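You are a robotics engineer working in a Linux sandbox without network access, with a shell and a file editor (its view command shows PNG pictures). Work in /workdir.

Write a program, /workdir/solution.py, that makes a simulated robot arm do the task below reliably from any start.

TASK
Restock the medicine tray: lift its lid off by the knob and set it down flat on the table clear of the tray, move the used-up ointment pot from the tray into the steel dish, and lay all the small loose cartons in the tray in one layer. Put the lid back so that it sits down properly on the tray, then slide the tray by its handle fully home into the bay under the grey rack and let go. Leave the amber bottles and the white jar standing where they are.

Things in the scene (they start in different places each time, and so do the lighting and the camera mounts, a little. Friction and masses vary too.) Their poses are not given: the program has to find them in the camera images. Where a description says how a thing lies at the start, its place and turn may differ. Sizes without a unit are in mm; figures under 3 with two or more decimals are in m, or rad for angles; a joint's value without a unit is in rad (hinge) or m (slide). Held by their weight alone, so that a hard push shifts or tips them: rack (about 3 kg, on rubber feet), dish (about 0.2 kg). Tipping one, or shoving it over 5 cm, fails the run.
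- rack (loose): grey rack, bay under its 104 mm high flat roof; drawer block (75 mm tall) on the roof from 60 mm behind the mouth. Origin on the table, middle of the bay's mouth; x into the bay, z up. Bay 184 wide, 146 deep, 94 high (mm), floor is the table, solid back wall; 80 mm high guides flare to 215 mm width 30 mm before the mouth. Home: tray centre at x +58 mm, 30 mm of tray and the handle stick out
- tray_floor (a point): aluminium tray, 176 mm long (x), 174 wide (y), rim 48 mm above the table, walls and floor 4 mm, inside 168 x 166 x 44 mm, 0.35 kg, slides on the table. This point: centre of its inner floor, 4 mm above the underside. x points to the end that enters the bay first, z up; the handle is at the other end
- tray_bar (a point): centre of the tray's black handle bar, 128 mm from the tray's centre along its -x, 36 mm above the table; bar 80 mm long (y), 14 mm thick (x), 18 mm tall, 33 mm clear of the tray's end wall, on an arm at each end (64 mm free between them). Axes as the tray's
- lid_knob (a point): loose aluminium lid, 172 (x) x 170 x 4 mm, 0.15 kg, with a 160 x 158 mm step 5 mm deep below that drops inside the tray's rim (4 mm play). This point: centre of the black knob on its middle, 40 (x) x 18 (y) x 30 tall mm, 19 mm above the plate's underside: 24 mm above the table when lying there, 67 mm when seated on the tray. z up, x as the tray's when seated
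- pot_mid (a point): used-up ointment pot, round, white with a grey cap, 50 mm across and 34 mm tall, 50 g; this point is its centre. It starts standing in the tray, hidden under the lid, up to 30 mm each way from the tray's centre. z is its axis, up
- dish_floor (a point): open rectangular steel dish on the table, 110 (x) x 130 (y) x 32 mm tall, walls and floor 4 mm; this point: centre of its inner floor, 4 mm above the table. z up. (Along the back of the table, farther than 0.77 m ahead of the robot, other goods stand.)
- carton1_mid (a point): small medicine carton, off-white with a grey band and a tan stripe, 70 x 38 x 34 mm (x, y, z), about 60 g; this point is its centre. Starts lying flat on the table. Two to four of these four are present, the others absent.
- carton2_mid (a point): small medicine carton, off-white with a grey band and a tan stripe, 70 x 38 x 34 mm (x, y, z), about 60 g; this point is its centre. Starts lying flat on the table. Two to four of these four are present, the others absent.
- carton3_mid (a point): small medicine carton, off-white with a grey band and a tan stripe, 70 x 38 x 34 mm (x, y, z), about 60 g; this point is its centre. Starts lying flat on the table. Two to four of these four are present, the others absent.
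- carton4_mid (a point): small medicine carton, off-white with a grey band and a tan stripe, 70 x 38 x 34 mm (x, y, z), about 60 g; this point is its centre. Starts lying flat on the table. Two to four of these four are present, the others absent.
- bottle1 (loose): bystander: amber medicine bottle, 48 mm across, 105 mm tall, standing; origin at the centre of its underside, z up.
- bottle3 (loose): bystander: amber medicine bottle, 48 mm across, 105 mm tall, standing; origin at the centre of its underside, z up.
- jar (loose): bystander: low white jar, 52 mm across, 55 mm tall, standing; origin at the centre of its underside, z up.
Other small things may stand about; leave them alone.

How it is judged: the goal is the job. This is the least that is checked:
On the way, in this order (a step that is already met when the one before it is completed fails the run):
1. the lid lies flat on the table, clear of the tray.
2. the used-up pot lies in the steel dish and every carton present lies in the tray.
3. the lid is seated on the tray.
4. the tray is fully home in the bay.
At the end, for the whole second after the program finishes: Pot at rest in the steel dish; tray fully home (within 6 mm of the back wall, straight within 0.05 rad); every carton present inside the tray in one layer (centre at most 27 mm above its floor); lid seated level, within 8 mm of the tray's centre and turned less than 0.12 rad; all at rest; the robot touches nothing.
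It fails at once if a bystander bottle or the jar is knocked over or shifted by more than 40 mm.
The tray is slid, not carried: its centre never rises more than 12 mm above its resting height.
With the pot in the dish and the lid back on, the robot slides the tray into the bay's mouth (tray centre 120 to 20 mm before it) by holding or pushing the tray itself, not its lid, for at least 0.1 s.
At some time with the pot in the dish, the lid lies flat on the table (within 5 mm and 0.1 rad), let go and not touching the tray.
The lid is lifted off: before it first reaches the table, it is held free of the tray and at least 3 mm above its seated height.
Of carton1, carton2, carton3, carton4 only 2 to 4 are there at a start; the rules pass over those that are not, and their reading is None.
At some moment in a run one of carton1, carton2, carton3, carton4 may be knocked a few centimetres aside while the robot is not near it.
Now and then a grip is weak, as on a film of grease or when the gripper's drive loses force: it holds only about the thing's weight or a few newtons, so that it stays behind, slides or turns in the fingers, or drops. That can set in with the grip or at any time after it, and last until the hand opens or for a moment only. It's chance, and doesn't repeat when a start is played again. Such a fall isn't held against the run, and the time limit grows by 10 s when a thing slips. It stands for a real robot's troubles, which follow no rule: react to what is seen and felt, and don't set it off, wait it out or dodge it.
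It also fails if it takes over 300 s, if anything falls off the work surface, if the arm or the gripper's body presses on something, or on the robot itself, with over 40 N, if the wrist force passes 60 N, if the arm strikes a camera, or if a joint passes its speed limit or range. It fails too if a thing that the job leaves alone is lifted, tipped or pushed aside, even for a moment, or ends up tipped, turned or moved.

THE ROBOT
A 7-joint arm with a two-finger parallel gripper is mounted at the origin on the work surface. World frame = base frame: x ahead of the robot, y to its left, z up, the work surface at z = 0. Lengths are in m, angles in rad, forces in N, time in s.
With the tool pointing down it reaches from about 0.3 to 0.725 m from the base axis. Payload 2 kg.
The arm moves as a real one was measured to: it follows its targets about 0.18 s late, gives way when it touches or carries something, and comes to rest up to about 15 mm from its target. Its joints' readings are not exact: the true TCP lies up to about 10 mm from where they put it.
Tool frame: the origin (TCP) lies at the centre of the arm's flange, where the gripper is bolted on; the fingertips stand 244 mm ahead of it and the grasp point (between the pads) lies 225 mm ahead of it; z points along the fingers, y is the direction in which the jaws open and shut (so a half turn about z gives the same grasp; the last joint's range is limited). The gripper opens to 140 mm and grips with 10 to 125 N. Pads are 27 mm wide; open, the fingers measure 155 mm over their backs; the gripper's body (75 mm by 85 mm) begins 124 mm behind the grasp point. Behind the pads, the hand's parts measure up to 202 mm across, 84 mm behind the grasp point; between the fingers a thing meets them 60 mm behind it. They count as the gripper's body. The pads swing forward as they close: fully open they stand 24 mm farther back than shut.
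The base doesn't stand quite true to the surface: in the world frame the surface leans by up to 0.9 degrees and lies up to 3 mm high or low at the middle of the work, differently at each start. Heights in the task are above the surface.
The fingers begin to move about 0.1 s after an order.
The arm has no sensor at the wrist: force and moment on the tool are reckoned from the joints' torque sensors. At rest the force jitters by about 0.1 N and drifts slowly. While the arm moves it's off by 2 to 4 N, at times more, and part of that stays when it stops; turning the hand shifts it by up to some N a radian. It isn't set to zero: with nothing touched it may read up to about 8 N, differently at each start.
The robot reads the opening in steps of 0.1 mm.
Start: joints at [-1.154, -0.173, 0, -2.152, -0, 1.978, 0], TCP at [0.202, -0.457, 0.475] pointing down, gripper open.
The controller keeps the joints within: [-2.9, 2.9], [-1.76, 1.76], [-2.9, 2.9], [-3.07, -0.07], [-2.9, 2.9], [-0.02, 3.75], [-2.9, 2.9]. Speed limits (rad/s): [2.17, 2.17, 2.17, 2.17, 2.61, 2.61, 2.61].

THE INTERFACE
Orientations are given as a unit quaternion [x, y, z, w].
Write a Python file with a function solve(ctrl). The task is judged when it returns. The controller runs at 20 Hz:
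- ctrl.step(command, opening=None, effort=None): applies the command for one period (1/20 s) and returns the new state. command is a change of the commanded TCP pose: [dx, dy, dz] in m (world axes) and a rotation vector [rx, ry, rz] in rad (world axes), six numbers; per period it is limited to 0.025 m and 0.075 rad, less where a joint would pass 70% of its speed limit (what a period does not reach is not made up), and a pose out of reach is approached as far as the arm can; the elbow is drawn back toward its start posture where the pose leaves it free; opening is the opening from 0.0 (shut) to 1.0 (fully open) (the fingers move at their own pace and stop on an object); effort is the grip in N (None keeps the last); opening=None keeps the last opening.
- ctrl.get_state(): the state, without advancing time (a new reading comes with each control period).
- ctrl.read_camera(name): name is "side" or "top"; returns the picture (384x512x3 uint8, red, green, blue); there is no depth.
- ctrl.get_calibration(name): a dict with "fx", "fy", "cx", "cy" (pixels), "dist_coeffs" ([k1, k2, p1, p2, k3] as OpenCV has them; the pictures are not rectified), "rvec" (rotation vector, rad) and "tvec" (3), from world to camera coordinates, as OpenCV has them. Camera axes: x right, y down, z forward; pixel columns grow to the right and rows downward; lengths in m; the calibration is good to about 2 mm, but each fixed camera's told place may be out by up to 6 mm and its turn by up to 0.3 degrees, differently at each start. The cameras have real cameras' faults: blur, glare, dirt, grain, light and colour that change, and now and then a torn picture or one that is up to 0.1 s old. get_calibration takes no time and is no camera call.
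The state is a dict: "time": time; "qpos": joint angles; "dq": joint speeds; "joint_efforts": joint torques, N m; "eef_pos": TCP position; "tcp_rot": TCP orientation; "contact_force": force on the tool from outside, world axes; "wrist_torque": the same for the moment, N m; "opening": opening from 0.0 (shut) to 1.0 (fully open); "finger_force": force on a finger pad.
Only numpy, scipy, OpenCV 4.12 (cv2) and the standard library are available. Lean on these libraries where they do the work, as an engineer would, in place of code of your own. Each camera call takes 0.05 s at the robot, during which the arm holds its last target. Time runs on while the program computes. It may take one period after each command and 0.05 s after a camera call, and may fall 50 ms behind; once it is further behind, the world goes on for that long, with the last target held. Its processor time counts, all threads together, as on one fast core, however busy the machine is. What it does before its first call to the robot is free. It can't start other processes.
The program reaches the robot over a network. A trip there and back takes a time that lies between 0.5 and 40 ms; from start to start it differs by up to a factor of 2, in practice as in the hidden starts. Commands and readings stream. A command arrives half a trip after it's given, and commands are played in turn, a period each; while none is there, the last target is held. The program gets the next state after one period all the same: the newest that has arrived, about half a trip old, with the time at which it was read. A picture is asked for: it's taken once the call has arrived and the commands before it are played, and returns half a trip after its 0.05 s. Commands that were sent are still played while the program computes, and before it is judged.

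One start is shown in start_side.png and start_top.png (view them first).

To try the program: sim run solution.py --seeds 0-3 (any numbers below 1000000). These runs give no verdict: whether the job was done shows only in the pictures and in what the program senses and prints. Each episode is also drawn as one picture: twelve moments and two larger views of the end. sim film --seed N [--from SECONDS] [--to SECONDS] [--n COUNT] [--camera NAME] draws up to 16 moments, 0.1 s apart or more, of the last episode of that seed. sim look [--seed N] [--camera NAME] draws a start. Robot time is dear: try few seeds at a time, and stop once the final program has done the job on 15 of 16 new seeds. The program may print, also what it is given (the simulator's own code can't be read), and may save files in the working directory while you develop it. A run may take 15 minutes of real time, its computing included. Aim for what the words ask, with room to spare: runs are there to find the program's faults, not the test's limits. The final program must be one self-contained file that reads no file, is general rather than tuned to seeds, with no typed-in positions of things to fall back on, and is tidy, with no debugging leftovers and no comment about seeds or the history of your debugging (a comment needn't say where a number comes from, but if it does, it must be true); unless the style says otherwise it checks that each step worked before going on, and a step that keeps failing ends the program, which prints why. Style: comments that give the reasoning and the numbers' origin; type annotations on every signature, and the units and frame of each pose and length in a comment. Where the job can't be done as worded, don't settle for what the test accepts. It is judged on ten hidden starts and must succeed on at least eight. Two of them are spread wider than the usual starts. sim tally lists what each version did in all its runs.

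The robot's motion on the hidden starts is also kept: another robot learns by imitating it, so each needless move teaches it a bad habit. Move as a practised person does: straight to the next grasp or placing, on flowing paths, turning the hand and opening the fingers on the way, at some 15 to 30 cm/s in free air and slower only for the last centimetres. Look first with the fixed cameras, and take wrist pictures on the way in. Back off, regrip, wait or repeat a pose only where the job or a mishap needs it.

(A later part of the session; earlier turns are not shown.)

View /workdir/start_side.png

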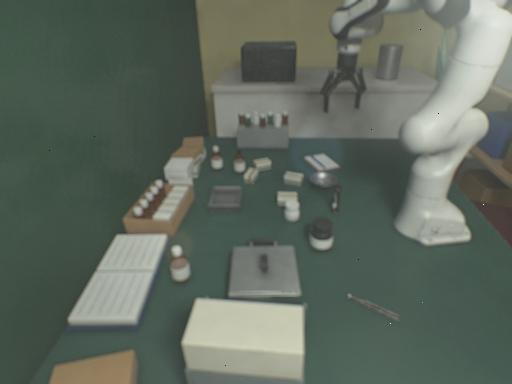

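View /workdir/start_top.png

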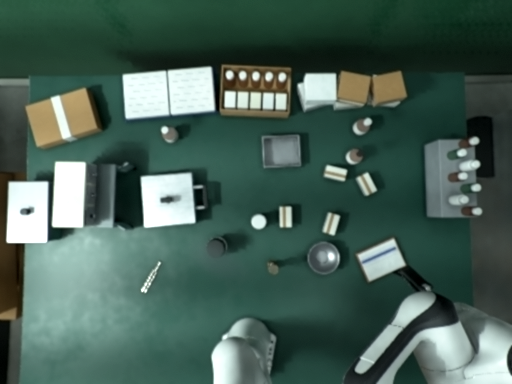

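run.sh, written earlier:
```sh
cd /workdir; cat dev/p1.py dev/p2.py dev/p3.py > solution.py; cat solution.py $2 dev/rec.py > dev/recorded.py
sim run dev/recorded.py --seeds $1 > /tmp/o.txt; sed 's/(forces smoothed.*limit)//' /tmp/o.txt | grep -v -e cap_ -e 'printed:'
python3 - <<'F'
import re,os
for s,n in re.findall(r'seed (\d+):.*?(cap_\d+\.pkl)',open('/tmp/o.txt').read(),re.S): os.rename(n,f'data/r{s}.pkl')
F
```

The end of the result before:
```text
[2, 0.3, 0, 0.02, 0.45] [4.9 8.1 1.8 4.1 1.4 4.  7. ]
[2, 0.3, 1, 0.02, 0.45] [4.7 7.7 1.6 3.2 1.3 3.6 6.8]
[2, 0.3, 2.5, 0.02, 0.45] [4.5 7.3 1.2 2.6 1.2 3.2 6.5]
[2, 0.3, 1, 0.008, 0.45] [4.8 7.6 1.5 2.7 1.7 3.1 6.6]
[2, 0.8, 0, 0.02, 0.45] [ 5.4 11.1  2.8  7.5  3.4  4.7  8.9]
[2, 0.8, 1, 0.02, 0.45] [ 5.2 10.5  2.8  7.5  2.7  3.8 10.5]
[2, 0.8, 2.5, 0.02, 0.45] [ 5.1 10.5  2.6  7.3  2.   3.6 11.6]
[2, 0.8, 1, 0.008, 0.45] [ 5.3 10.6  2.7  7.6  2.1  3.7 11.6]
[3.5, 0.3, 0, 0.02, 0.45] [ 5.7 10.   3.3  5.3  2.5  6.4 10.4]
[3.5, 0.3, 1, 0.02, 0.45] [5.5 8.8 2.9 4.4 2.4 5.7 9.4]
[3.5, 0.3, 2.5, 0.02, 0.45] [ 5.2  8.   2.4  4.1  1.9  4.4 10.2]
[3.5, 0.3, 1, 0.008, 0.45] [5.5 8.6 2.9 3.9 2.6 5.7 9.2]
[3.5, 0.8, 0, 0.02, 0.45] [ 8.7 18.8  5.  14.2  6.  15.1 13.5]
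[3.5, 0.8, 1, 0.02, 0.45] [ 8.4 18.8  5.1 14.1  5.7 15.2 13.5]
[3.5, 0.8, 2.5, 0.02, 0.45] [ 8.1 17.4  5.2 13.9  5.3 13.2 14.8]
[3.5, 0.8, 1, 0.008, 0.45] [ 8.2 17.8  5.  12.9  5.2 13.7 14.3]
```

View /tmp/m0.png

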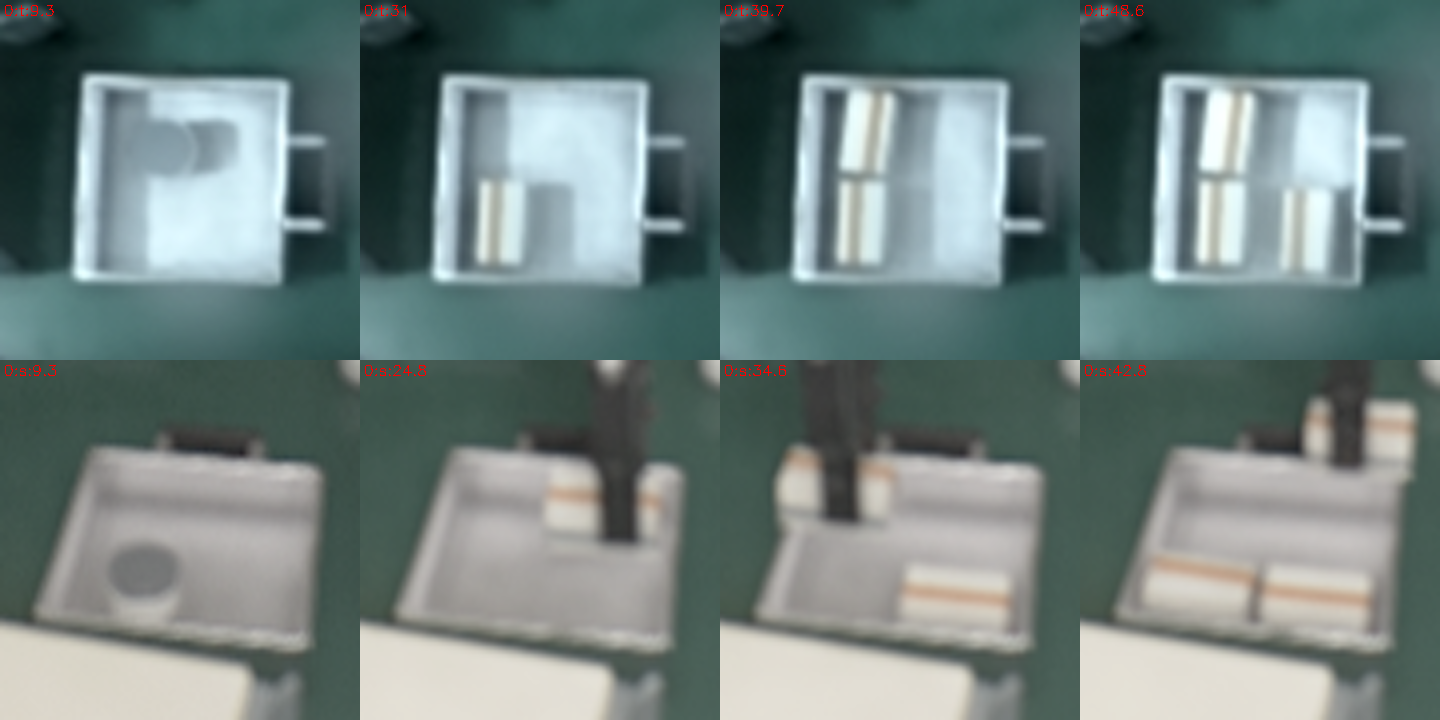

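```bash
cd /workdir; sed -i 's/for ki in (2,3.5) for kp in(.3,.8) for kf,w in((0,.02),(1,.02),(2.5,.02),(1,.008))/for ki in (.8,1.5) for kp in(0,.25) for kf,w in((2.5,.02),(5,.02),(5,.04),(8,.03))/; s/max(e\[3:\])/max(e[5:])/' dev/tune.py;  OMP_NUM_THREADS=1 python3 dev/tune.py
cat > /tmp/a.py <<'E'
import sys; sys.path[:0]=['.','dev']
import solution as S, numpy as np
from fake import Fake
from plot import plot
S.TUNE[:]=[1.5,.1,5,.02,.45]; arm=S.Arm(Fake(0)); L=[]; st=arm.step
def step(t=None): st(t); L.append(np.r_[arm.state['time'],arm.pose(),arm.lateness])
arm.step=step
for g in ([.55,.23,.05,-1.57],[.29,.48,.01,-.5],[.54,.26,.01,-.7],[.62,-.14,.01,0]):
    g=np.array(g); arm.follow(S.timed(S.arch(arm.target,g+S.UP*.055,.11),.08))
    for i in range(14): arm.step(arm.target-S.UP*.055/14)
    for i in range(10): arm.step()
L=np.array(L); plot(L[:,0],[('p',L[:,1:4]),('l',L[:,5:8]*1e3),('r',L[:,8:])],'/tmp/p.png',W=1000,H=150)
E
python3 /tmp/a.py
```

View /tmp/p.png

```text
[0.8, 0, 2.5, 0.02, 0.45] [4.  7.2 2.4 4.6 2.4 4.  7. ]
[0.8, 0, 5, 0.02, 0.45] [3.8 6.9 2.4 4.4 2.3 3.5 6.8]
[0.8, 0, 5, 0.04, 0.45] [3.6 6.9 2.2 4.1 2.7 3.8 6.9]
[0.8, 0, 8, 0.03, 0.45] [3.7 6.4 1.9 3.3 2.3 2.9 6.7]
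[0.8, 0.25, 2.5, 0.02, 0.45] [3.6 6.2 1.7 3.1 2.2 3.  6.8]
[0.8, 0.25, 5, 0.02, 0.45] [3.5 5.9 1.6 2.7 2.  2.5 6.6]
[0.8, 0.25, 5, 0.04, 0.45] [3.3 5.9 1.5 2.7 2.5 2.9 6.7]
[0.8, 0.25, 8, 0.03, 0.45] [3.4 5.4 1.2 2.1 1.9 2.6 6.5]
[1.5, 0, 2.5, 0.02, 0.45] [4.7 8.5 2.2 3.8 1.5 4.  7. ]
[1.5, 0, 5, 0.02, 0.45] [4.5 8.  1.9 3.6 1.4 2.5 6.9]
[1.5, 0, 5, 0.04, 0.45] [4.3 7.8 1.7 3.9 1.7 3.2 6.6]
[1.5, 0, 8, 0.03, 0.45] [4.3 7.6 1.5 2.8 1.5 2.6 6.3]
[1.5, 0.25, 2.5, 0.02, 0.45] [4.2 7.2 1.5 2.7 1.6 3.4 6.5]
[1.5, 0.25, 5, 0.02, 0.45] [4.  6.7 1.2 2.4 1.5 2.7 6.3]
[1.5, 0.25, 5, 0.04, 0.45] [3.8 6.6 1.2 2.7 2.  3.2 6.4]
[1.5, 0.25, 8, 0.03, 0.45] [3.8 6.4 0.9 1.8 1.5 2.6 6.2]
```

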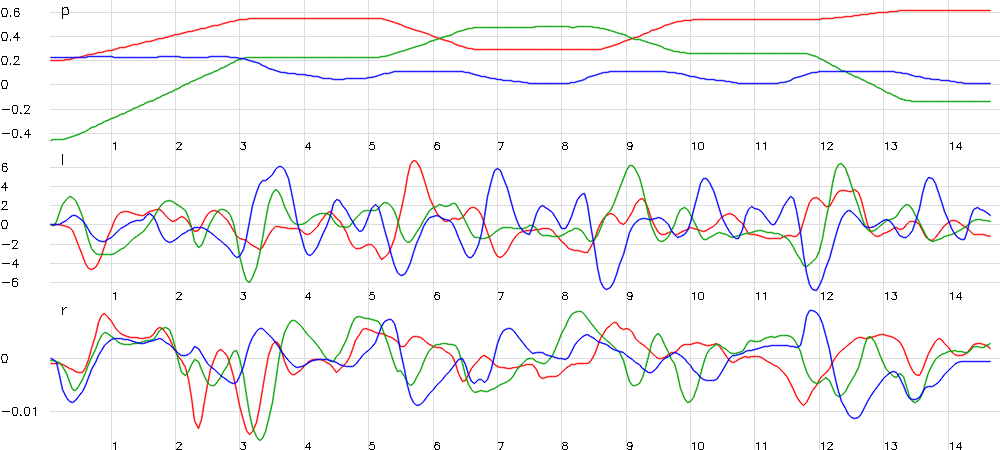

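```bash
cd /workdir; PYTHONPATH=dev python3 - <<'E'
from ed import sub
sub('dev/p2.py','self.state["time"] - DELAY','self.state["time"] - TUNE[5]',
'''        stiffness = jacobian.T''','''        torques += TUNE[6] * jacobian.T @ (FLANGE_DAMPER * (error - self.error) / PERIOD)
        self.error = error
        stiffness = jacobian.T''',"        self.rubbing = np.zeros(7)","        self.error = np.zeros(6)\n        self.rubbing = np.zeros(7)",'FLANGE_MASS * (twist','TUNE[7] * FLANGE_MASS * (twist')
sub('dev/tune.py',("    for r in Pool",None),'''    rng=np.random.default_rng(0); mu=np.log([1.3,.35,8,.03,.45,.07,1,1]); sd=np.array([.4,.5,.4,.3,0,.25,.6,.4]); P=Pool(4)
    for it in range(7):
        R=sorted(P.map(run,[np.exp(mu+sd*rng.normal(size=8)).round(3).tolist() for _ in range(16)]),key=lambda r:r[1]@[1,.5,1,.5,1,.5,.3])
        mu=np.log([r[0] for r in R[:4]]).mean(0); sd*=.88; print(*R[0],flush=True)
''')
E
cat dev/p1.py dev/p2.py dev/p3.py > solution.py; time OMP_NUM_THREADS=1 python3 dev/tune.py
```

```text
[1.866, 0.367, 5.942, 0.023, 0.45, 0.074, 0.546, 0.92] [3.8 6.7 1.  1.6 1.4 2.4 5.8]
[1.573, 0.57, 8.77, 0.044, 0.45, 0.083, 0.578, 1.515] [3.6 6.3 1.2 2.2 1.4 2.2 6.1]
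[1.7, 0.313, 8.474, 0.019, 0.45, 0.07, 0.494, 0.744] [3.6 6.2 0.8 1.5 1.3 2.6 6.4]
[1.979, 0.279, 10.442, 0.024, 0.45, 0.074, 0.479, 0.684] [3.7 5.8 1.  2.  1.3 2.9 6.7]
[1.379, 0.287, 9.711, 0.032, 0.45, 0.078, 0.512, 0.932] [3.5 5.9 1.  1.6 1.5 2.6 6. ]
[1.101, 0.373, 8.443, 0.031, 0.45, 0.076, 0.483, 0.953] [3.3 5.8 1.  1.8 1.6 2.5 6. ]
[1.79, 0.352, 10.89, 0.024, 0.45, 0.078, 0.433, 1.005] [3.6 5.7 0.8 1.6 1.1 2.8 6.3]

real	2m32.889s
user	8m20.705s
sys	0m0.333s
```

```bash
cd /workdir; PYTHONPATH=dev python3 - <<'E'
from ed import sub
sub('dev/p2.py','TUNE = [2.5, 0.3, 2.0, 0.02, 0.45]\n','','TUNE[0]','1.7','TUNE[1]','0.33','TUNE[2]','9','TUNE[3]','0.027','TUNE[4]','0.45','TUNE[5]','DELAY',
("        torques = (JOINT","        stiffness ="),'''        wrench = FLANGE_DAMPER * twist + (0.4 * FLANGE_DAMPER * (error - self.error)
                                          + FLANGE_MASS * (twist - self.twist)) / PERIOD
        torques = JOINT_DAMPER * rates + JOINT_FRICTION * self.rubbing + jacobian.T @ wrench
''','self.target, self.twist = target, twist','self.target, self.twist, self.error = target, twist, error',
'self.error = np.zeros(6)\n','self.error = np.zeros(6)  # the part of that which is fed back\n',
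'''        self.unloaded = self.forces[0]\n''','',
('    def watch','    def follow'),'''    def watch(self) -> None:
        """Squeeze harder if the grip feels weak; raise Mishap if the thing in the hand is gone."""
        if self.holding is None:
            return
        if self.opening() < self.holding - 0.009:
            raise Mishap("it slipped out of the fingers")
        if self.state["finger_force"] < 0.7 * self.effort:
            self.effort = FIRMEST

''',
'''        path = path.copy()
''','''        path, unloaded = path.copy(), np.median(self.forces, 0)
        self.pressing = np.zeros(3)
''','if index > 8 and np.linalg.norm(self.forces[-1] - self.unloaded) > 28:','if np.linalg.norm(self.forces[-1] - unloaded) > 25:',
'''# The arm's links''','''GENTLE, FIRM, FIRMEST = 35.0, 60.0, 90.0  # grips, N: cartons and pot; knob and bar; when it feels weak
# The arm's links''','STROKE, 30.0','STROKE, GENTLE',
('    def lower','\n\nclass HandEye'),'''    def lower(self, end: Array, depth: float, tolerance: float, beyond: float = 0.0) -> bool:
        """Go down to a hand pose, or feel on by up to beyond below it; True if stopped by a touch.

        The last depth of the way is narrow: the hand enters it once it is within tolerance of
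        the upright line through end."""
        unloaded = np.median(self.forces, 0)[2]
        heights = deque([np.inf] * 2, maxlen=2)
        speed, patience, waited = max(-self.twist[2], FEEL), 30, 0
        self.pressing = np.zeros(3)
        while waited < 10:
            target = self.target + np.clip(end - self.target, -0.003, 0.003) * (1, 1, 0, 1)
            above = target[2] - end[2]
            wanted = np.clip(np.sqrt(ACCELERATION * max(above - beyond / 2, 0)), FEEL, APPROACH)
            if patience and above > depth - 0.001 and apart(self.pose(), end) > tolerance:
                wanted, patience = np.clip(5 * (above - depth), 0, wanted), patience - 1
            speed = min(wanted, speed + ACCELERATION * PERIOD)
            target[2] = max(target[2] - speed * PERIOD, end[2] - beyond)
            self.step(target)
            self.watch()
            z, push = self.pose()[2], self.forces[-1][2] - unloaded
            stalled = heights[0] - z < 0.4 * FEEL * 2 * PERIOD and self.lateness[2] < -0.002
            heights.append(z)
            # The pads feel the lightest touch; the wrist's reading wanders by some newtons.
            if (self.holding is None and self.state["finger_force"] > 0.5) or push > (3 if stalled else 10):
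                self.target[2], self.pressing = z, np.array([0, 0, 1.0])
                for entry in self.history:
                    entry[3] = z
                return True
            waited += target[2] <= end[2] - beyond
            if waited and z < target[2] + 0.003:
                break
        return False
''')
sub('dev/p1.py',
'from collections import deque\n','from collections import deque\nfrom copy import copy\n',
'''    def sample(self''','''    def tinted(self, red: float, blue: float) -> View:
        """The same view with edges sought in a mix of its red and blue channels."""
        view = copy(self)
        view.red = cv2.GaussianBlur(red * self.rgb[..., 0] + blue * self.rgb[..., 2], (0, 0), 0.6)
        return view

    def sample(self''',
('def fit_box','    edges = outline(size'),'''def fit_box(top: View, guess: Vector, size: Vector, lenience: float = 0.0) -> Array | None:
    """Flat pose of an off-white box close to guess; size gives its top's sides and height."""
''','quality(fit) < 0.78 or','quality(fit) < 0.78 - lenience or','likeness > 0.85 else','likeness > 0.85 - lenience else',
'tries: int) ->','tries: int, lenience: float = 0.0) ->','fit_box(top, guess, size)','fit_box(top, guess, size, lenience)',
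'''def find_pot(''','''def find_stripe(view: View, guess: Vector, z: float) -> Array | None:
    """Flat pose of the tan stripe on a carton near guess whose top is at height z."""
    tan, size = view.tinted(1, -1), (CARTON[0], 0.010)
    along, across = np.arange(-0.075, 0.0751, 0.001), np.arange(-0.03, 0.0301, 0.003)
    points = np.insert(np.array(list(product(along, across))), 2, z, 1)
    level = tan.sample(tan.red, to_world(guess, points)).reshape(len(along), -1)
    # It is a ridge across the carton. A finger hides its middle, so only its ends are used.
    ridge = level[:, 3:-3] - np.maximum(level[:, :-6], level[:, 6:])
    profile = ndimage.gaussian_filter1d(ridge, 1.5, axis=0).max(1)
    ends = np.array([-1] * 8 + [1] * 8 + [0] * (round(size[0] * 1000) - 15) + [1] * 8 + [-1] * 8) / 16
    match = np.correlate(np.minimum(profile, 0.8 * profile.max()), ends, "same")
    middle = 50 + match[50:-50].argmax()
    inner = [middle - 29, middle + 29]
    if match[middle] < 4 or profile[inner].min() < 0.4 * profile.max():
        return None
    return np.append(to_world(guess, (along[middle], across[3:-3][ridge[inner].argmax(1)].mean())), guess[2])


def find_pot(''',
('    def highest',None),'''    def highest(self, path: Array, radius: float) -> float:
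        """Height of the tallest thing within radius of a line through world points (n, 2)."""
        way = np.zeros(TABLE.shape, np.uint8)
        cells = np.round((path - TABLE.low) / TABLE.cell)[:, ::-1].astype(np.int32)
        cv2.polylines(way, [cells], False, 1, round(2 * radius / TABLE.cell))
        return float(self.height[way > 0].max(initial=0.0))
''',
'''        taken |= (top.camera.flatten(burnt''','''        self.seen_at_start = taken | (top.camera.flatten(burnt, TABLE, 0.02) > 0)
        taken |= (top.camera.flatten(burnt''')
sub('dev/p3.py',
'''        known = [(self.tray, TRAY), (self''','''        self.count = len(self.loose)
        self.slots = list(SLOTS.get(self.count, SLOTS[4]))  # the ones still free
        known = [(self.tray, TRAY), (self''',
'''        self.lid_z = LID_TOP_SEATED
''','''        self.lid_z = LID_TOP_SEATED  # top of its plate above the table
        self.pot: Thing | None = None  # while it waits to be moved
        self.taken = self.arm.pose()  # hand pose, as read, at the last grip
        self.left: Array | None = None  # the same at the last carton's release, until it has been seen
''','''        lid = find_lid(top, COARSE, LID_TOP_SEATED)
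''','''        self.top, self.side = top, side  # the newest pictures
        lid = find_lid(top, COARSE, LID_TOP_SEATED)
''',
'''LAST_JOINT =''','''# Cartons lie across the tray in two rows, with 30 mm for the fingers on each side and 9 mm at
# the ends. Their centres (x, y) in the tray's frame, by their number:
SLOTS = {2: [(0.036, 0.0), (-0.036, 0.0)],
         3: [(0.036, 0.0395), (0.036, -0.0395), (-0.036, 0.0)],
         4: [(0.036, 0.0395), (0.036, -0.0395), (-0.036, 0.0395), (-0.036, -0.0395)]}
LAID_CARTON = (CARTON[0], CARTON[1], CARTON[2] + FLOOR)  # its top's sides and height in the tray
CARTON_ON_END = (CARTON[1], CARTON[2], CARTON[0])
POT_ON_SIDE = (POT[0], POT[2], POT[0])
SLIDES = (0.0, -0.008, 0.008, -0.016, 0.016)  # grasps along a carton, from its centre
LAST_JOINT =''',
'''        return View(self.cameras[name], [self.ctrl.read_camera(name) for _ in range(frames)], self.arm.balls())
''','''        pictures = [self.ctrl.read_camera(name) for _ in range(frames)]
        self.arm.state = self.ctrl.get_state()
        return View(self.cameras[name], pictures, self.arm.balls())
''',
'score = (np.minimum(outside, inside) - 0.15 * np.abs(slide) - 0.05 * np.abs(aside)',
'least = np.minimum(outside, inside)\n        score = (np.minimum(least, 0.012 + 0.1 * (least - 0.012)) - 0.2 * np.abs(slide) - 0.1 * np.abs(aside)',
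('    def travel',None),'''    def plan_slot(self) -> tuple[tuple[float, float], Array]:
        """The next free slot, and the place (x, y) near it that leaves the most room all round."""
        nudges = patch((0.012, 0.012), 9)
        rim = np.vstack([patch(CARTON, 5), patch((PAD_WIDTH, CARTON[1] + 0.026), 3)])[:, ::-1]
        plans = []
        for slot in self.slots or SLOTS[4]:
            room = self.room(to_world(self.tray, (nudges + slot)[:, None] + rim)).min(1)
            score = np.minimum(room, 0.0085) - 0.2 * np.linalg.norm(nudges, axis=1)
            plans.append((min(score.max(), 0.003), slot, to_world(self.tray, nudges[score.argmax()] + slot)))
        return max(plans, key=itemgetter(0))[1:]

    # ------------------------------------------------------------ moves

    def travel(self, end: Array, hang: float = 0.0, radius: float = 0.055, gap: float | None = None,
               revise: Callable[[], Array | None] | None = None) -> None:
        """Arch over the clutter to a hand pose, arriving on the way down. What is carried hangs
        below the fingertips by hang and reaches out by radius. The pads go to gap once clear."""
        arm, goal = self.arm, self.read(end)
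        start = arm.target.copy()
        chord = (goal - start)[:2]
        sideways = np.array([-chord[1], chord[0]])
        share = np.linspace(0, 1, 9)[:, None]
        # A slight curve round something tall is shorter than a climb over it.
        bows = np.array([0, -0.1, 0.1, -0.2, 0.2])
        ways = [start[:2] + share * chord + np.sin(np.pi * share) * bow * sideways for bow in bows]
        tops = np.array([max(self.clutter.highest(way, radius), TRAY[2]) for way in ways])
        reachable = np.array([REACH[0] < np.hypot(*way[4]) < REACH[1] for way in ways])
        best = np.argmin(tops + 0.8 * np.abs(bows) * np.hypot(*chord) + ~reachable)
        height = max(tops[best] + hang + 0.035, end[2] + 0.03) + goal[2] - end[2]
        spare = max(start[2] - height, 0.0)
        path = arch(start - UP * spare, goal, height)
        progress = (path - start)[:, :2] @ chord / max(chord @ chord, 1e-9)
        path[:, :2] += np.outer(np.sin(np.pi * progress), bows[best] * sideways)
        path[:, 2] += spare * (1 - ease(progress))

        def on_the_way() -> Array | None:
            """Set the fingers once they are out of the tray, and pass on a changed goal."""
            if gap is not None and arm.pose()[2] > height - 0.03:
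                arm.gap = gap
            new_end = revise() if revise else None
            return None if new_end is None else self.read(new_end)

        arm.follow(timed(evenly(path), APPROACH), on_the_way)

    def grip(self, width: float, effort: float) -> None:
        """Close on something of that width; the top camera looks while the fingers move."""
        arm = self.arm
        arm.gap, arm.effort = 0.0, effort
        arm.step()
        self.top = self.look("top")
        for _ in range(24):
            before = arm.opening()
            arm.step()
            if abs(before - arm.opening()) < 0.0005 and (arm.state["finger_force"] > 0.5 or before < 0.002):
                break
        if abs(arm.opening() - width) > 0.007:
            raise Mishap(f"the fingers closed to {arm.opening() * 1000:.0f} mm, not {width * 1000:.0f}")
        arm.holding, self.taken = arm.opening(), arm.pose()

    def release(self, play: float) -> None:
        """Open each finger by play; the top camera looks while they move."""
        arm = self.arm
        arm.gap, arm.holding = min(arm.opening() + 2 * play, STROKE), None
        arm.step()
        self.top = self.look("top")
        for _ in range(12):
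            if arm.opening() > arm.gap - play:
                break
            arm.step()

    def stand_back(self, place: Vector) -> None:
        """After a mishap, swing the arm aside so that both cameras see a place (x, y), and look."""
        arm = self.arm
        if arm.opening() > 0.004 and arm.gap == 0:
            self.release(0.006)
        arm.holding = None
        azimuth = np.arctan2(place[1], place[0])
        azimuth += 0.85 if azimuth < np.arctan2(self.tray[1], self.tray[0]) - 0.25 else -1.0
        spot = (REACH[0] + 0.1) * heading(azimuth)
        self.travel(self.hand(spot, Clutter.TALL + 0.03, arm.target[3]))
        arm.step()
        self.top, self.side = self.look("top", 3), self.look("side", 2)

    def attempt(self, what: str, step: Callable[[], None], look_again: Callable[[], bool]) -> None:
        """Do a step. After a mishap look_again updates the scene and tells if the step is done."""
        for _ in range(TRIES):
            try:
                return step()
            except Mishap as mishap:
                print(f"{self.arm.state['time']:.1f} s, {what}: {mishap}")
                if look_again():
                    return None
        raise Failure(f"{what} failed {TRIES} times")

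    # ------------------------------------------------------------ learning the arm's offset

    def learn_across(self, seen: Array, hand: Array, noise: float) -> None:
        """A gripped thing, seen at a flat pose, is midway between the pads; hand is as read."""
        across = heading(hand[3] + np.pi / 2)
        self.eye.learn(self.eye.row(hand, across), across @ (seen[:2] - hand[:2]), noise)

    def learn_along(self, before: Array, after: Array, hand: Array, noise: float) -> None:
        """A thing keeps its place along the pads from the last grip to hand (as read); it was seen
        at the flat poses before and after."""
        first, last = heading(self.taken[3]), heading(hand[3])
        self.eye.learn(self.eye.row(hand, last) - self.eye.row(self.taken, first),
                       last @ (after[:2] - hand[:2]) - first @ (before[:2] - self.taken[:2]), noise)

    def placing(self, before: Array, rise: float, place: Vector, yaw: float) -> Array:
        """Hand pose that sets the thing gripped at the flat pose before down at place (x, y),
        turned to yaw and higher by rise."""
        taken = self.taken + self.eye.offset(self.taken)
        hand = self.hand(place, taken[2] + rise, yaw)
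        hand[:2] -= heading(hand[3]) * (heading(taken[3]) @ (before[:2] - taken[:2]))
        return hand

    # ------------------------------------------------------------ keeping track

    def track_tray(self) -> None:
        """Update the open tray, and the carton last laid in it, from the newest top picture."""
        fit = self.top.fit(self.tray, TRAY_EDGES, (5, 3, 2))
        if fit.visible > 0.7 and quality(fit) > 0.7:
            self.laid = [np.append(to_world(fit.pose, to_local(self.tray, pose)), pose[2]) for pose in self.laid]
            self.tray = fit.pose
        if self.left is not None:
            # Aluminium is as bright as a carton, but bluer.
            pose = fit_box(self.top.tinted(2, -1), self.laid[-1], LAID_CARTON, 0.1)
            if pose is not None:
                self.laid[-1] = pose
                self.learn_across(pose, self.left, 0.002)
            self.left = None

    def track_cartons(self) -> bool:
        """Check the loose cartons against the newest top picture; True if one has moved."""
        top = self.top
        unseen = [t for t in self.loose if t.base > 0 or t.size != CARTON or top.sees(t.pose, CARTON_EDGES) < 0.9]
        shown = [t for t in self.loose if not any(t is other for other in unseen)]
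        fits = [fit_box(top, thing.pose, CARTON, 0.1) for thing in shown]
        if all(pose is not None and apart(pose, thing.pose) < 0.003 for pose, thing in zip(fits, shown)):
            return False
        found = self.cartons_on_table([t.pose for t in unseen], len(shown))
        if len(found) < len(shown):  # it may have gone behind the arm
            return False
        order = linear_sum_assignment([[apart(t.pose, pose) ** 0.5 for pose in found] for t in shown])[1]
        moved = {id(thing): Thing(found[k], CARTON) for thing, k in zip(shown, order)}
        self.loose = [moved.get(id(thing), thing) for thing in self.loose]
        return True

    def cartons_on_table(self, known: list[Array], wanted: int, size: Vector = CARTON) -> list[Array]:
        """Flat poses of up to wanted cartons outside the tray, besides those at the known poses."""
        found: list[Array] = []
        for lenience in (0.0, 0.25):  # one that touches something shows less of its outline
            for pose in find_boxes(self.top, size, WORK, 24, lenience) if len(found) < wanted else []:
                if (TABLE.read(self.clutter.to_any, pose[None])[0] > 0.004
                        and box_distance(self.tray, TRAY, pose) > 0
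                        and all(apart(pose, other) > 0.028 for other in known + found)):
                    found.append(pose)
        return found[:wanted]

    def newcomer(self) -> tuple[Array, float] | None:
        """Flat pose and width/length ratio of the largest patch where the table was bare at first."""
        top = self.top
        new = (top.camera.flatten(top.not_table()[0] & ~cv2.dilate(top.hidden, None, iterations=6), TABLE, 0.02) > 0)
        new &= ~ndimage.binary_dilation(self.clutter.seen_at_start)
        new &= np.hypot(TABLE.xy[..., 0], TABLE.xy[..., 1]) < REACH[1] + 0.06
        for thing in [(self.lid, LID), (self.tray, TRAY), (self.dish, DISH)] + [t[:2] for t in self.loose]:
            new &= box_distance(*thing, TABLE.xy) > 0.008
        red = top.camera.flatten(top.red, TABLE, 0.02)
        labels, count = ndimage.label(ndimage.binary_opening(new & (red > 1.2 * np.median(red)), iterations=2))
        if count == 0:
            return None
        points = TABLE.xy[labels == np.bincount(labels[labels > 0]).argmax()]
        centre, (a, b), degrees = cv2.minAreaRect((1000 * points).astype(np.float32))
        return np.append(np.array(centre) / 1000, np.radians(degrees + 90 * (b > a))), min(a, b) / max(a, b)

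    # ------------------------------------------------------------ the lid

    def take_lid(self) -> float:
        """Grip the knob; returns how far the fingertips are above the plate."""
        arm, gap = self.arm, 0.072
        hand = self.hand(self.lid, self.lid_z - setback(gap), self.lid[2])
        self.travel(hand + UP * (KNOB[2] + 0.025), gap=gap)
        if not arm.lower(self.read(hand), KNOB[2] + 0.01, 0.008, 0.024):
            raise Mishap("the lid was not felt where it was seen")
        plate = arm.pose()[2] + setback(gap)
        self.eye.learn(self.eye.row(hand, UP), self.lid_z - plate, 0.0007)
        for _ in range(3):  # the pads swing forward as they close
            arm.step(arm.target + UP * (setback(gap) + 0.004) / 3)
        self.grip(KNOB[1], FIRM)
        return self.taken[2] - plate

    def open_tray(self) -> None:
        """Lift the lid off and lay it on the table."""
        arm = self.arm
        over = self.take_lid()
        held = self.look("side").fit(self.lid, LID_SEATED_EDGES, (6, 3, 2))
        if self.lid_z == LID_TOP_SEATED and quality(held) > 0.5:
            self.learn_across(held.pose, self.taken, 0.001)
        end = np.insert(self.lid_place, 2, LID_TOP_LYING + over)
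        self.travel(end + UP * 0.03, hang=0.015, radius=0.13)
        if not arm.lower(self.read(end), 0.015, 0.008, 0.02):
            raise Mishap("the table was not felt")
        left = arm.pose()
        self.release(0.012)
        self.side = self.look("side")
        if left[2] - self.read(end)[2] > 0.015:
            raise Mishap("the lid did not come down flat")
        self.eye.learn(self.eye.row(left, UP), end[2] - left[2], 0.002)
        lying = (left + self.eye.offset(left))[[0, 1, 3]]
        fit = self.top.fit(lying, LID_LYING_EDGES, (6, 3, 2))
        if quality(fit) > 0.75 and fit.visible > 0.6:
            lying = fit.pose
            self.learn_across(lying, left, 0.0015)
            self.learn_along(self.lid, lying, left, 0.001)
        else:
            lying[:2] += lying[:2] - self.placing(self.lid, 0.0, lying, lying[2])[:2]
        self.lid, self.lid_z = lying, LID_TOP_LYING

    def find_lid_again(self) -> None:
        """Look for the lid where the hand lost or left it."""
        hand = self.arm.pose() + self.eye.offset(self.arm.pose())
        self.stand_back(hand)
        # It is on the tray, leans on it or lies on the table.
        gap = box_distance(self.tray, TRAY, hand)
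        z = LID_TOP_SEATED if gap < 0 else 0.035 if gap < LID[0] / 2 else LID_TOP_LYING
        fit = find_lid(self.top, Grid.about(hand, 0.24, COARSE.cell), z)
        if fit is None:
            raise Failure("the lid was not found again")
        poses = [np.append(fit.pose[:2], hand[3] + wrapped(fit.pose[2] + turn - hand[3], np.pi)) for turn in (0, np.pi / 2)]
        votes = [knob_contrast(self.top, pose, z) - 0.1 * abs(pose[2] - hand[3]) for pose in poses]
        self.lid, self.lid_z = poses[int(np.argmax(votes))], z

    def lid_is_aside(self) -> bool:
        """After a mishap: does the lid lie on the bare table, well clear of everything?"""
        self.find_lid_again()
        if self.lid_z != LID_TOP_LYING or self.room(to_world(self.lid, patch(LID, 12))).min() < 0.008:
            return False
        if self.top.sees(self.tray, TRAY_EDGES) < 0.9:
            self.stand_back(self.tray)
        return True

    def close_tray(self) -> None:
        """Put the lid back, and check by feel and by sight that it has dropped into the rim."""
        arm = self.arm
        over = self.take_lid()
        if self.lid_z == LID_TOP_LYING:
            self.track_tray()
        end = self.placing(self.lid, 0.0, self.tray, self.tray[2])
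        end[2] = LID_TOP_SEATED + over
        self.travel(end + UP * 0.03, hang=0.015, radius=0.13)
        seat = self.read(end)
        arm.lower(seat, 0.008, 0.0015, 0.012)
        high = arm.pose()[2] - seat[2] > 0.003  # on the rim its step holds it 5 mm up
        if high:
            high = not self.feel_for_seat(seat)
        self.release(0.01)
        fit = self.look("side").fit(self.tray, LID_SEATED_EDGES, (7, 3, 2))
        if high or (quality(fit) > 0.6 and np.abs(to_local(self.tray, fit.pose)).max() > 0.008):
            raise Mishap("the lid does not sit down")

    def feel_for_seat(self, seat: Array) -> bool:
        """Rub the lid round a spiral about the hand pose seat (as read) until it drops in."""
        arm = self.arm
        for angle in np.arange(0, 5 * np.pi, 0.25):
            arm.step(seat + np.append(0.0005 * angle * heading(angle), (-0.001, 0)))
            arm.watch()
            if arm.pose()[2] - seat[2] < 0.002:
                break
        arm.yield_to_contact()
        return arm.pose()[2] - seat[2] < 0.003

    def lid_is_seated(self) -> bool:
        """After a mishap: is the lid so well centred and straight that it must have dropped in?"""
        self.find_lid_again()
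        return (np.abs(to_local(self.tray, self.lid)).max() < 0.003
                and abs(wrapped(self.lid[2] - self.tray[2], np.pi)) < 0.03)

    # ------------------------------------------------------------ the pot and the cartons

    def pick(self, thing: Thing, grasp: Grasp) -> None:
        """From above a thing, go down round it and grip it."""
        arm, end = self.arm, self.read(grasp.hand)
        depth = thing.base + thing.size[2] - grasp.hand[2]
        arm.gap = grasp.gap
        if arm.lower(end, depth + 0.012, np.clip(grasp.score / 2, 0.002, 0.006)):
            if arm.pose()[2] - end[2] > depth - 0.008:
                raise Mishap("a finger came down on something")
            for _ in range(2):
                arm.step(arm.target + UP * 0.003)
        self.grip(thing.size[1], GENTLE)

    def find_pot_in(self, pose: Array, half: float) -> tuple[Thing, float]:
        """The standing pot within half of a flat pose, and how clear it is (0 to 1)."""
        grid = Grid.about(pose, half + POT[0] / 2 + 0.004, 0.001)
        place, clarity = find_pot([self.top, self.side], grid, FLOOR + POT[2])
        return Thing(np.append(place, 0.0), POT, FLOOR), clarity

    def move_pot(self) -> None:
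        """Move the pot into the dish."""
        arm, pot = self.arm, self.pot
        grasp = self.plan_grasp(pot, np.linspace(0, np.pi, 12, endpoint=False) if pot.size == POT else (0.0,))
        self.travel(grasp.hand + UP * 0.055, gap=grasp.gap)
        self.pick(pot, grasp)
        self.track_cartons()
        end = self.placing(pot.pose, FLOOR - pot.base, self.dish, self.dish[2])
        self.travel(end + UP * 0.045, hang=0.015)
        if not arm.lower(self.read(end), DISH[2], 0.008, 0.02):
            raise Mishap("the dish's floor was not felt")
        high = arm.pose()[2] - self.read(end)[2]
        self.eye.learn(self.eye.row(end, UP), end[2] - arm.pose()[2], 0.002)
        self.release(0.007)
        if high > 0.02:
            raise Mishap("the pot did not reach the dish's floor")

    def pot_is_in_dish(self) -> bool:
        """After a mishap: find the pot on the table, in the tray or in the dish."""
        lost = self.arm.pose()
        for place in (lost, self.tray, self.dish):
            self.stand_back(place)
            self.track_tray()
            self.track_cartons()
            new = self.newcomer()
            if new is not None:
                self.pot = Thing(new[0], POT if new[1] > 0.85 else POT_ON_SIDE)
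                return False
            pot, in_tray = self.find_pot_in(self.tray, (TRAY_INSIDE[1] - POT[0]) / 2)
            in_dish = self.find_pot_in(self.dish, (DISH[1] - POT[0]) / 2)[1]
            if max(in_tray, in_dish) > POT_CLARITY:
                self.pot = pot
                return in_dish > in_tray
            for pose, size in ((self.dish, DISH), (self.tray, TRAY)):
                for lying in find_boxes(self.top, POT_ON_SIDE, Grid.about(pose, 0.13, 0.003), 3, 0.2):
                    if box_distance(pose, size, lying) < -0.015:
                        self.pot = Thing(lying, POT_ON_SIDE, FLOOR)
                        return pose is self.dish
        if box_distance(self.dish, DISH, lost) > 0:
            raise Failure("the pot was not found again")
        print("the pot was let go over the dish and is seen nowhere else")
        return True

    def move_carton(self) -> None:
        """Lay one loose carton in the tray."""
        arm = self.arm
        self.track_cartons()
        # The easiest goes first: that makes room, and the arm's offset is better known by the last.
        grasps = [self.plan_grasp(thing, slides=SLIDES) for thing in self.loose]
        index = int(np.argmax([g.score + t.base * 10 - 0.01 * apart(t.pose, arm.target)
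                               for t, g in zip(self.loose, grasps)]))
        grasp = grasps[index]
        if self.loose[index].size == CARTON_ON_END:
            self.topple(self.loose[index])
            raise Mishap("it stood on end and had to be tipped over")
        glanced = apart(arm.target, grasp.hand) < 0.3

        def glance() -> Array | None:
            """Just before the arm hides the carton, see whether it has been knocked aside."""
            nonlocal glanced, grasp
            if glanced or apart(arm.target, grasp.hand) > 0.22:
                return None
            glanced, self.top = True, self.look("top")
            if not self.track_cartons():
                return None
            grasp = self.plan_grasp(self.loose[index], slides=SLIDES)
            return grasp.hand + UP * 0.055

        self.travel(grasp.hand + UP * 0.055, gap=grasp.gap, revise=glance)
        self.pick(self.loose[index], grasp)
        carton = self.loose.pop(index)
        self.track_tray()
        self.lay(carton)

    def lay(self, carton: Thing) -> None:
        """Carry the gripped carton to a free slot and set it down there."""
        arm = self.arm
        slot, place = self.plan_slot()
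        end = self.placing(carton.pose, FLOOR - carton.base, place, self.tray[2] + np.pi / 2)
        along, hover, nudge = heading(end[3]), UP * (TRAY[2] + 0.02), 0.0
        self.travel(end + hover, hang=0.015)
        for number in range(3):
            # The side camera shows where along the pads it really sits.
            side = self.look("side")
            hand = arm.pose() + self.eye.offset(end)
            top_z = hand[2] - end[2] + LAID_CARTON[2]
            seen = find_held_carton(side, hand[[0, 1, 3]], top_z)
            if seen is not None:
                if number == 0:
                    self.learn_along(carton.pose, seen, arm.pose(), 0.002)
                end[:2] = place - along * (along @ (seen - (arm.pose() + self.eye.offset(end))[:2]))
            goal = self.read(end) + np.append(nudge * along, (0, 0))
            arm.lower(goal, TRAY[2], 0.003, 0.016)
            high = arm.pose()[2] - goal[2]
            if high < 0.026:  # on a neighbour it is 34 mm too high, on the rim 44
                break
            inward = np.sign(along @ (self.tray[:2] - place))
            nudge += 0.005 * (inward if high > 0.039 else -inward)
            arm.shift(goal + hover)
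        else:
            back = self.placing(carton.pose, 0.0, carton.pose, carton.pose[2])
            self.travel(back + hover, hang=0.04)
            arm.lower(self.read(back), CARTON[2], 0.004, 0.016)
            raise Mishap("it would not go into the tray and was put back")
        self.eye.learn(self.eye.row(end, UP) - self.eye.row(self.taken, UP),
                       FLOOR - carton.base + self.taken[2] - arm.pose()[2], 0.002)
        left = arm.pose()
        self.release(0.005)
        if high > 0.012:
            raise Mishap("it came down askew")
        self.left = left
        self.laid.append(np.append(place, end[3]))
        self.slots = [other for other in self.slots if other != slot]

    def topple(self, carton: Thing) -> None:
        """Tip over a carton that stands on end, by a push near its top toward the freest side."""
        yaws = carton.pose[2] + np.pi / 2 * np.arange(4)
        lane = patch((0.16, 0.04), 7) + (0.02, 0)
        yaw = yaws[np.argmax([self.room(to_world([*carton.pose[:2], y], lane), carton.pose).min() for y in yaws])]
        start = self.hand(carton.pose[:2] - 0.04 * heading(yaw), carton.base + 0.058, yaw + np.pi / 2)
        self.travel(start, hang=0.02, gap=0.0)
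        self.arm.shift(self.arm.target + np.append(0.055 * heading(yaw), (0, 0)), APPROACH)

    def count_cartons(self) -> bool:
        """After a mishap: find every carton again; True if they all lie flat in the tray."""
        lost = self.arm.pose()
        for place in (lost, self.tray, self.dish):
            self.stand_back(place)
            self.track_tray()
            loose = [t for t in self.loose if self.top.sees(t.pose, CARTON_EDGES) < 0.9]
            wanted = self.count - len(self.laid)
            for size in (CARTON, CARTON_ON_END):
                for pose in self.cartons_on_table([t.pose for t in loose], wanted - len(loose), size):
                    loose.append(Thing(pose, size, FLOOR * (box_distance(self.dish, DISH, pose) < 0)))
                inside = np.add(size, (0, 0, FLOOR))
                for pose in find_boxes(self.top.tinted(2, -1), inside, Grid.about(self.tray, 0.15, 0.003), 8, 0.25):
                    if (len(loose) < wanted and box_distance(self.tray, TRAY, pose) < 0
                            and all(apart(pose, p) > 0.02 for p in self.laid + [t.pose for t in loose])):
                        flat = self.room(to_world(pose, patch(size, 5))).min() > -0.0015
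                        loose.append(Thing(pose, size, FLOOR if flat else 0.025))
            self.loose = loose
            if len(loose) == wanted:
                break
        else:
            raise Failure("a carton was not found again")
        if all(t.size == CARTON and t.base == FLOOR and box_distance(self.tray, TRAY, t.pose) < 0 for t in loose):
            self.laid, self.loose = self.laid + [t.pose for t in loose], []
        return not self.loose

    # ------------------------------------------------------------ sliding the tray home

    def plan_slide(self) -> Array:
        """Flat poses of the tray from where it is to just short of home. It lines up with the bay
        before the guides, early or late as leaves the most room to the things beside it."""
        x, y = to_local(self.rack, self.tray)
        yaw = self.tray[2] - self.rack[2]
        stations = np.linspace(x, max(HOME_X - 0.018, x + 0.002), 70)
        lined_up = max(-0.03 - TRAY[0] / 2, x + 0.045)
        rim = np.vstack([TRAY_EDGES[:, :2], patch(TRAY, 2)])
        rim = rim[rim[:, 0] < 0]  # the front half is meant to come close to the rack
        plans = []
        for delay in (0.0, 0.25, 0.5):
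            off = 1 - ease(((stations - x) / (lined_up - x) - delay) / (1 - delay / 2))
            poses = np.column_stack([to_world(self.rack, np.column_stack([stations, y * off])),
                                     self.rack[2] + yaw * off])
            room = min(TABLE.read(self.clutter.to_any, to_world(pose, rim)).min() for pose in poses[:16:2])
            plans.append((min(room, 0.015) - 0.004 * delay, poses))
        return max(plans, key=itemgetter(0))[1]

    def slide_home(self) -> None:
        """Grip the handle, steer the tray into the bay and push until the back wall is felt."""
        arm = self.arm
        # The inner finger goes down the middle of the 33 mm slot behind the bar.
        bar = self.hand(to_world(self.tray, (BAR_X, 0)), BAR_Z - 0.016, self.tray[2] + np.pi / 2)
        self.travel(bar + UP * 0.05, hang=0.025, radius=0.04, gap=BAR_THICK + 0.033 - PAD_THICK - 0.002)
        if arm.lower(self.read(bar), 0.036, 0.004) and arm.pose()[2] > self.read(bar)[2] + 0.012:
            raise Mishap("a finger came down on the tray")
        self.grip(BAR_THICK, FIRM)
        path = np.array([self.read(np.array([*to_world(pose, (BAR_X, 0)), bar[2], bar[3] + pose[2] - self.tray[2]]))
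                         for pose in self.plan_slide()])
        path[:, 2] += self.taken[2] - path[0, 2]
        inward = np.append(heading(self.rack[2]), 0)
        path = timed(path, FEEL, 0.15)
        steered = len(path)
        path = np.vstack([path, path[-1] + np.outer(np.arange(1, 45) * FEEL * PERIOD, np.append(inward, 0))])
        unloaded, give, drags = np.median(arm.forces, 0), np.zeros(4), []
        for index, hand in enumerate(path):
            arm.step(hand + give)
            arm.watch()
            force = arm.forces[-1] - unloaded
            drags.append(-force @ inward)
            # The hand gives way to the table and the guides, beyond the forces that sliding makes.
            sideways = force + drags[-1] * inward
            give[:3] += 1e-4 * (sideways - np.clip(sideways, (-5, -5, -2), (5, 5, 3)))
            extra = drags[-1] - np.median(drags[:steered])
            stalled = arm.lateness[:3] @ inward > 0.003
            if stalled and extra > (5 if index >= steered else 10):  # far less than would shove the rack
                break
        arm.yield_to_contact()
        short = HOME_X + BAR_X - to_local(self.rack, arm.pose() + self.eye.offset(arm.pose()))[0]
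        if not stalled or abs(short) > 0.02:
            raise Mishap(f"the back wall was not felt, {short * 1000:.0f} mm from home")
        self.release(0.008)
        arm.shift(arm.target + UP * 0.1)

    def find_tray_again(self) -> bool:
        """After a mishap: draw the tray back out of the bay if it is still held, and look for it."""
        arm = self.arm
        depth = to_local(self.rack, arm.pose())[0] - BAR_X + 0.03 + TRAY[0] / 2
        if arm.holding is not None and arm.opening() > BAR_THICK / 2 and depth > 0:
            arm.holding = None
            arm.shift(arm.target - np.append((depth + 0.02) * heading(self.rack[2]), (0, 0)), APPROACH)
        hand = arm.pose() + self.eye.offset(arm.pose())
        yaw = self.rack[2] + wrapped(hand[3] + np.pi / 2 - self.rack[2], np.pi)
        self.tray = np.append(hand[:2] - BAR_X * heading(yaw), yaw)
        self.stand_back(self.tray)
        fit = self.top.fit(self.tray, LID_SEATED_EDGES, (8, 4, 2))
        if quality(fit) > 0.5:
            self.tray = fit.pose
        fit = self.top.fit(self.rack, RACK_EDGES[0])
        if quality(fit) > 0.75:
            self.rack = fit.pose
        return False

    def run(self) -> None:
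        """The whole job."""
        self.attempt("taking the lid off", self.open_tray, self.lid_is_aside)
        self.track_tray()
        self.pot, clarity = self.find_pot_in(self.tray, 0.045)
        if clarity < POT_CLARITY / 2:
            raise Failure("no pot is to be seen in the tray")
        self.attempt("moving the pot", self.move_pot, self.pot_is_in_dish)
        while self.loose:
            self.attempt("moving a carton", self.move_carton, self.count_cartons)
        self.attempt("putting the lid back", self.close_tray, self.lid_is_seated)
        self.attempt("sliding the tray home", self.slide_home, self.find_tray_again)


def solve(ctrl: Any) -> None:
    """Do the job, or stop and say why not."""
    try:
        Job(ctrl).run()
    except (Failure, Mishap) as failure:
        print(f"stopped: {failure}")
    else:
        print("done: the tray is restocked and home")
''',
'''        self.clutter = Clutter(top, side, self.rack, known + [thing[:2] for thing in self.loose])
''','''        self.clutter = Clutter(top, side, self.rack, known + [thing[:2] for thing in self.loose])
        self.lid_place = self.plan_lid_place()
''','SLIDES = (','POT_CLARITY = 0.25  # find_pot gives less where there is no pot\nSLIDES = (')
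sub('dev/p1.py','from typing','from operator import itemgetter\nfrom typing','from scipy.spatial','from scipy.optimize import linear_sum_assignment\nfrom scipy.spatial',
('def find_stripe','    along, across ='),'''def find_held_carton(view: View, hand: Vector, z: float) -> Array | None:
    """Centre (x, y) of the carton in the fingers, by its tan stripe; hand is their flat pose and
    z the height of the carton's top."""
    tan = view.tinted(1, -1)
''','to_world(guess, points)).reshape','to_world(hand, points)).reshape','round(size[0] * 1000)','round(CARTON[0] * 1000)',
'''    return np.append(to_world(guess, (along[middle], across[3:-3][ridge[inner].argmax(1)].mean())), guess[2])
''','''    # The stripe is 5 mm off the carton's middle. More than that comes from an error in z, and
    # is taken out along the line of sight.
    aside = across[3:-3][ridge[inner].argmax(1)].mean()
    sight = to_local(hand, view.camera.place)
    return to_world(hand, (along[middle] - (aside - np.clip(aside, -0.005, 0.005)) * sight[0] / sight[1], 0))
''')
sub('dev/rec.py',"    Arm.step, Job.look, HandEye.learn = step, look, learn\n","""    lo = Arm.lower; R['low'] = []
    def lower(self, end, *a):
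        r = lo(self, end, *a); d = (self.pose() - end) * 1e3
        R['low'].append('%s%s %.0f/%.1f' % ('H' if self.holding else 'e', '!' if r else '', np.hypot(*d[:2]), d[2])); return r
    Arm.lower = lower
    Arm.step, Job.look, HandEye.learn = step, look, learn
""","        name = 'cap","""        Arm.lower = lo; print(' | '.join(R['low'])); p = R['pics'][-1]
        if p['rack'] is not None: print('end', np.round((to_local(p['rack'], p['pose'] + p['off']) - (HOME_X + BAR_X, 0)) * 1e3, 1), round(wrapped(p['pose'][3] + np.pi / 2 - p['rack'][2], np.pi), 3), 'eye', np.round(R.get('terms', 0) * 1e3), 'weak', sorted({int(l[5]['time']) for l in R['log'] if l[6] > 80})[:1])
        name = 'cap""","self.rubbing.copy(), self.state))","self.rubbing.copy(), self.state, self.effort))")
E
bash dev/run.sh 1,9,11
```

```text
seed 1: ran (48.68 s, 0.28 s of it while the program computed)
  peaks : {'wrist_N': 9.34, 'joint_speed': 0.55}
    done: the tray is restocked and home
    e! 0/3.6 | H! 1/1.7 | e 1/0.7 | H! 1/0.1 | e 0/2.3 | H! 2/-5.0 | e 0/2.1 | H! 2/-0.8 | e! 1/0.5 | H! 1/-0.8 | e 0/2.1
    end [-0.2 -0.3] -0.001 eye [-11.   2.  -0.  12.   4.  -7.  -4.  11.   1.] weak []
seed 9: ran (66.78 s, 0.37 s of it while the program computed)
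  peaks : {'wrist_N': 15.75, 'joint_speed': 0.55}
    done: the tray is restocked and home
    e! 0/2.0 | H! 0/0.3 | e 1/1.4 | H! 4/-9.8 | e 1/2.9 | H 1/-13.1 | e 2/2.7 | H 0/-13.0 | e 0/1.6 | H! 2/-5.4 | e 0/2.5 | H! 0/-6.6 | e! 0/-2.3 | H! 2/0.6 | e 1/2.1
    end [-4.2  0.4] -0.008 eye [  3. -11.  -7.   7.   9.  -8.  -1.  10.  -0.] weak [13]
seed 11: ran (87.03 s, 1.37 s of it while the program computed)
  peaks : {'wrist_N': 17.19, 'joint_speed': 0.57}
    12.7 s, moving the pot: the fingers closed to 0 mm, not 50
    29.3 s, moving a carton: it would not go into the tray and was put back
    46.8 s, moving a carton: it would not go into the tray and was put back
    64.4 s, moving a carton: it would not go into the tray and was put back
    82.3 s, moving a carton: it would not go into the tray and was put back
    stopped: moving a carton failed 4 times
    e! 1/0.4 | H! 1/-2.4 | e 1/2.9 | e 2/1.2 | H! 1/29.9 | H! 1/73.3 | H! 1/29.1 | H! 1/-0.4 | e 0/1.9 | H! 0/28.9 | H! 1/73.2 | H! 1/28.8 | H! 1/-0.4 | e 1/2.0 | H! 0/28.6 | H! 1/73.3 | H! 1/27.6 | H! 1/-0.4 | e 1/1.9 | H! 1/29.5 | H! 1/73.3 | H! 1/28.8 | H! 1/-0.5
    end [-281.5   90.4] -0.447 eye [-10.   1.   2.   4.  -0.  -2.  -1.  -3.   4.] weak []
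seed 1 drawn, picture: /workdir/pics/film_36_1.png
seed 9 drawn, picture: /workdir/pics/film_36_9.png
seed 11 drawn, picture: /workdir/pics/film_36_11.png
3 run
```

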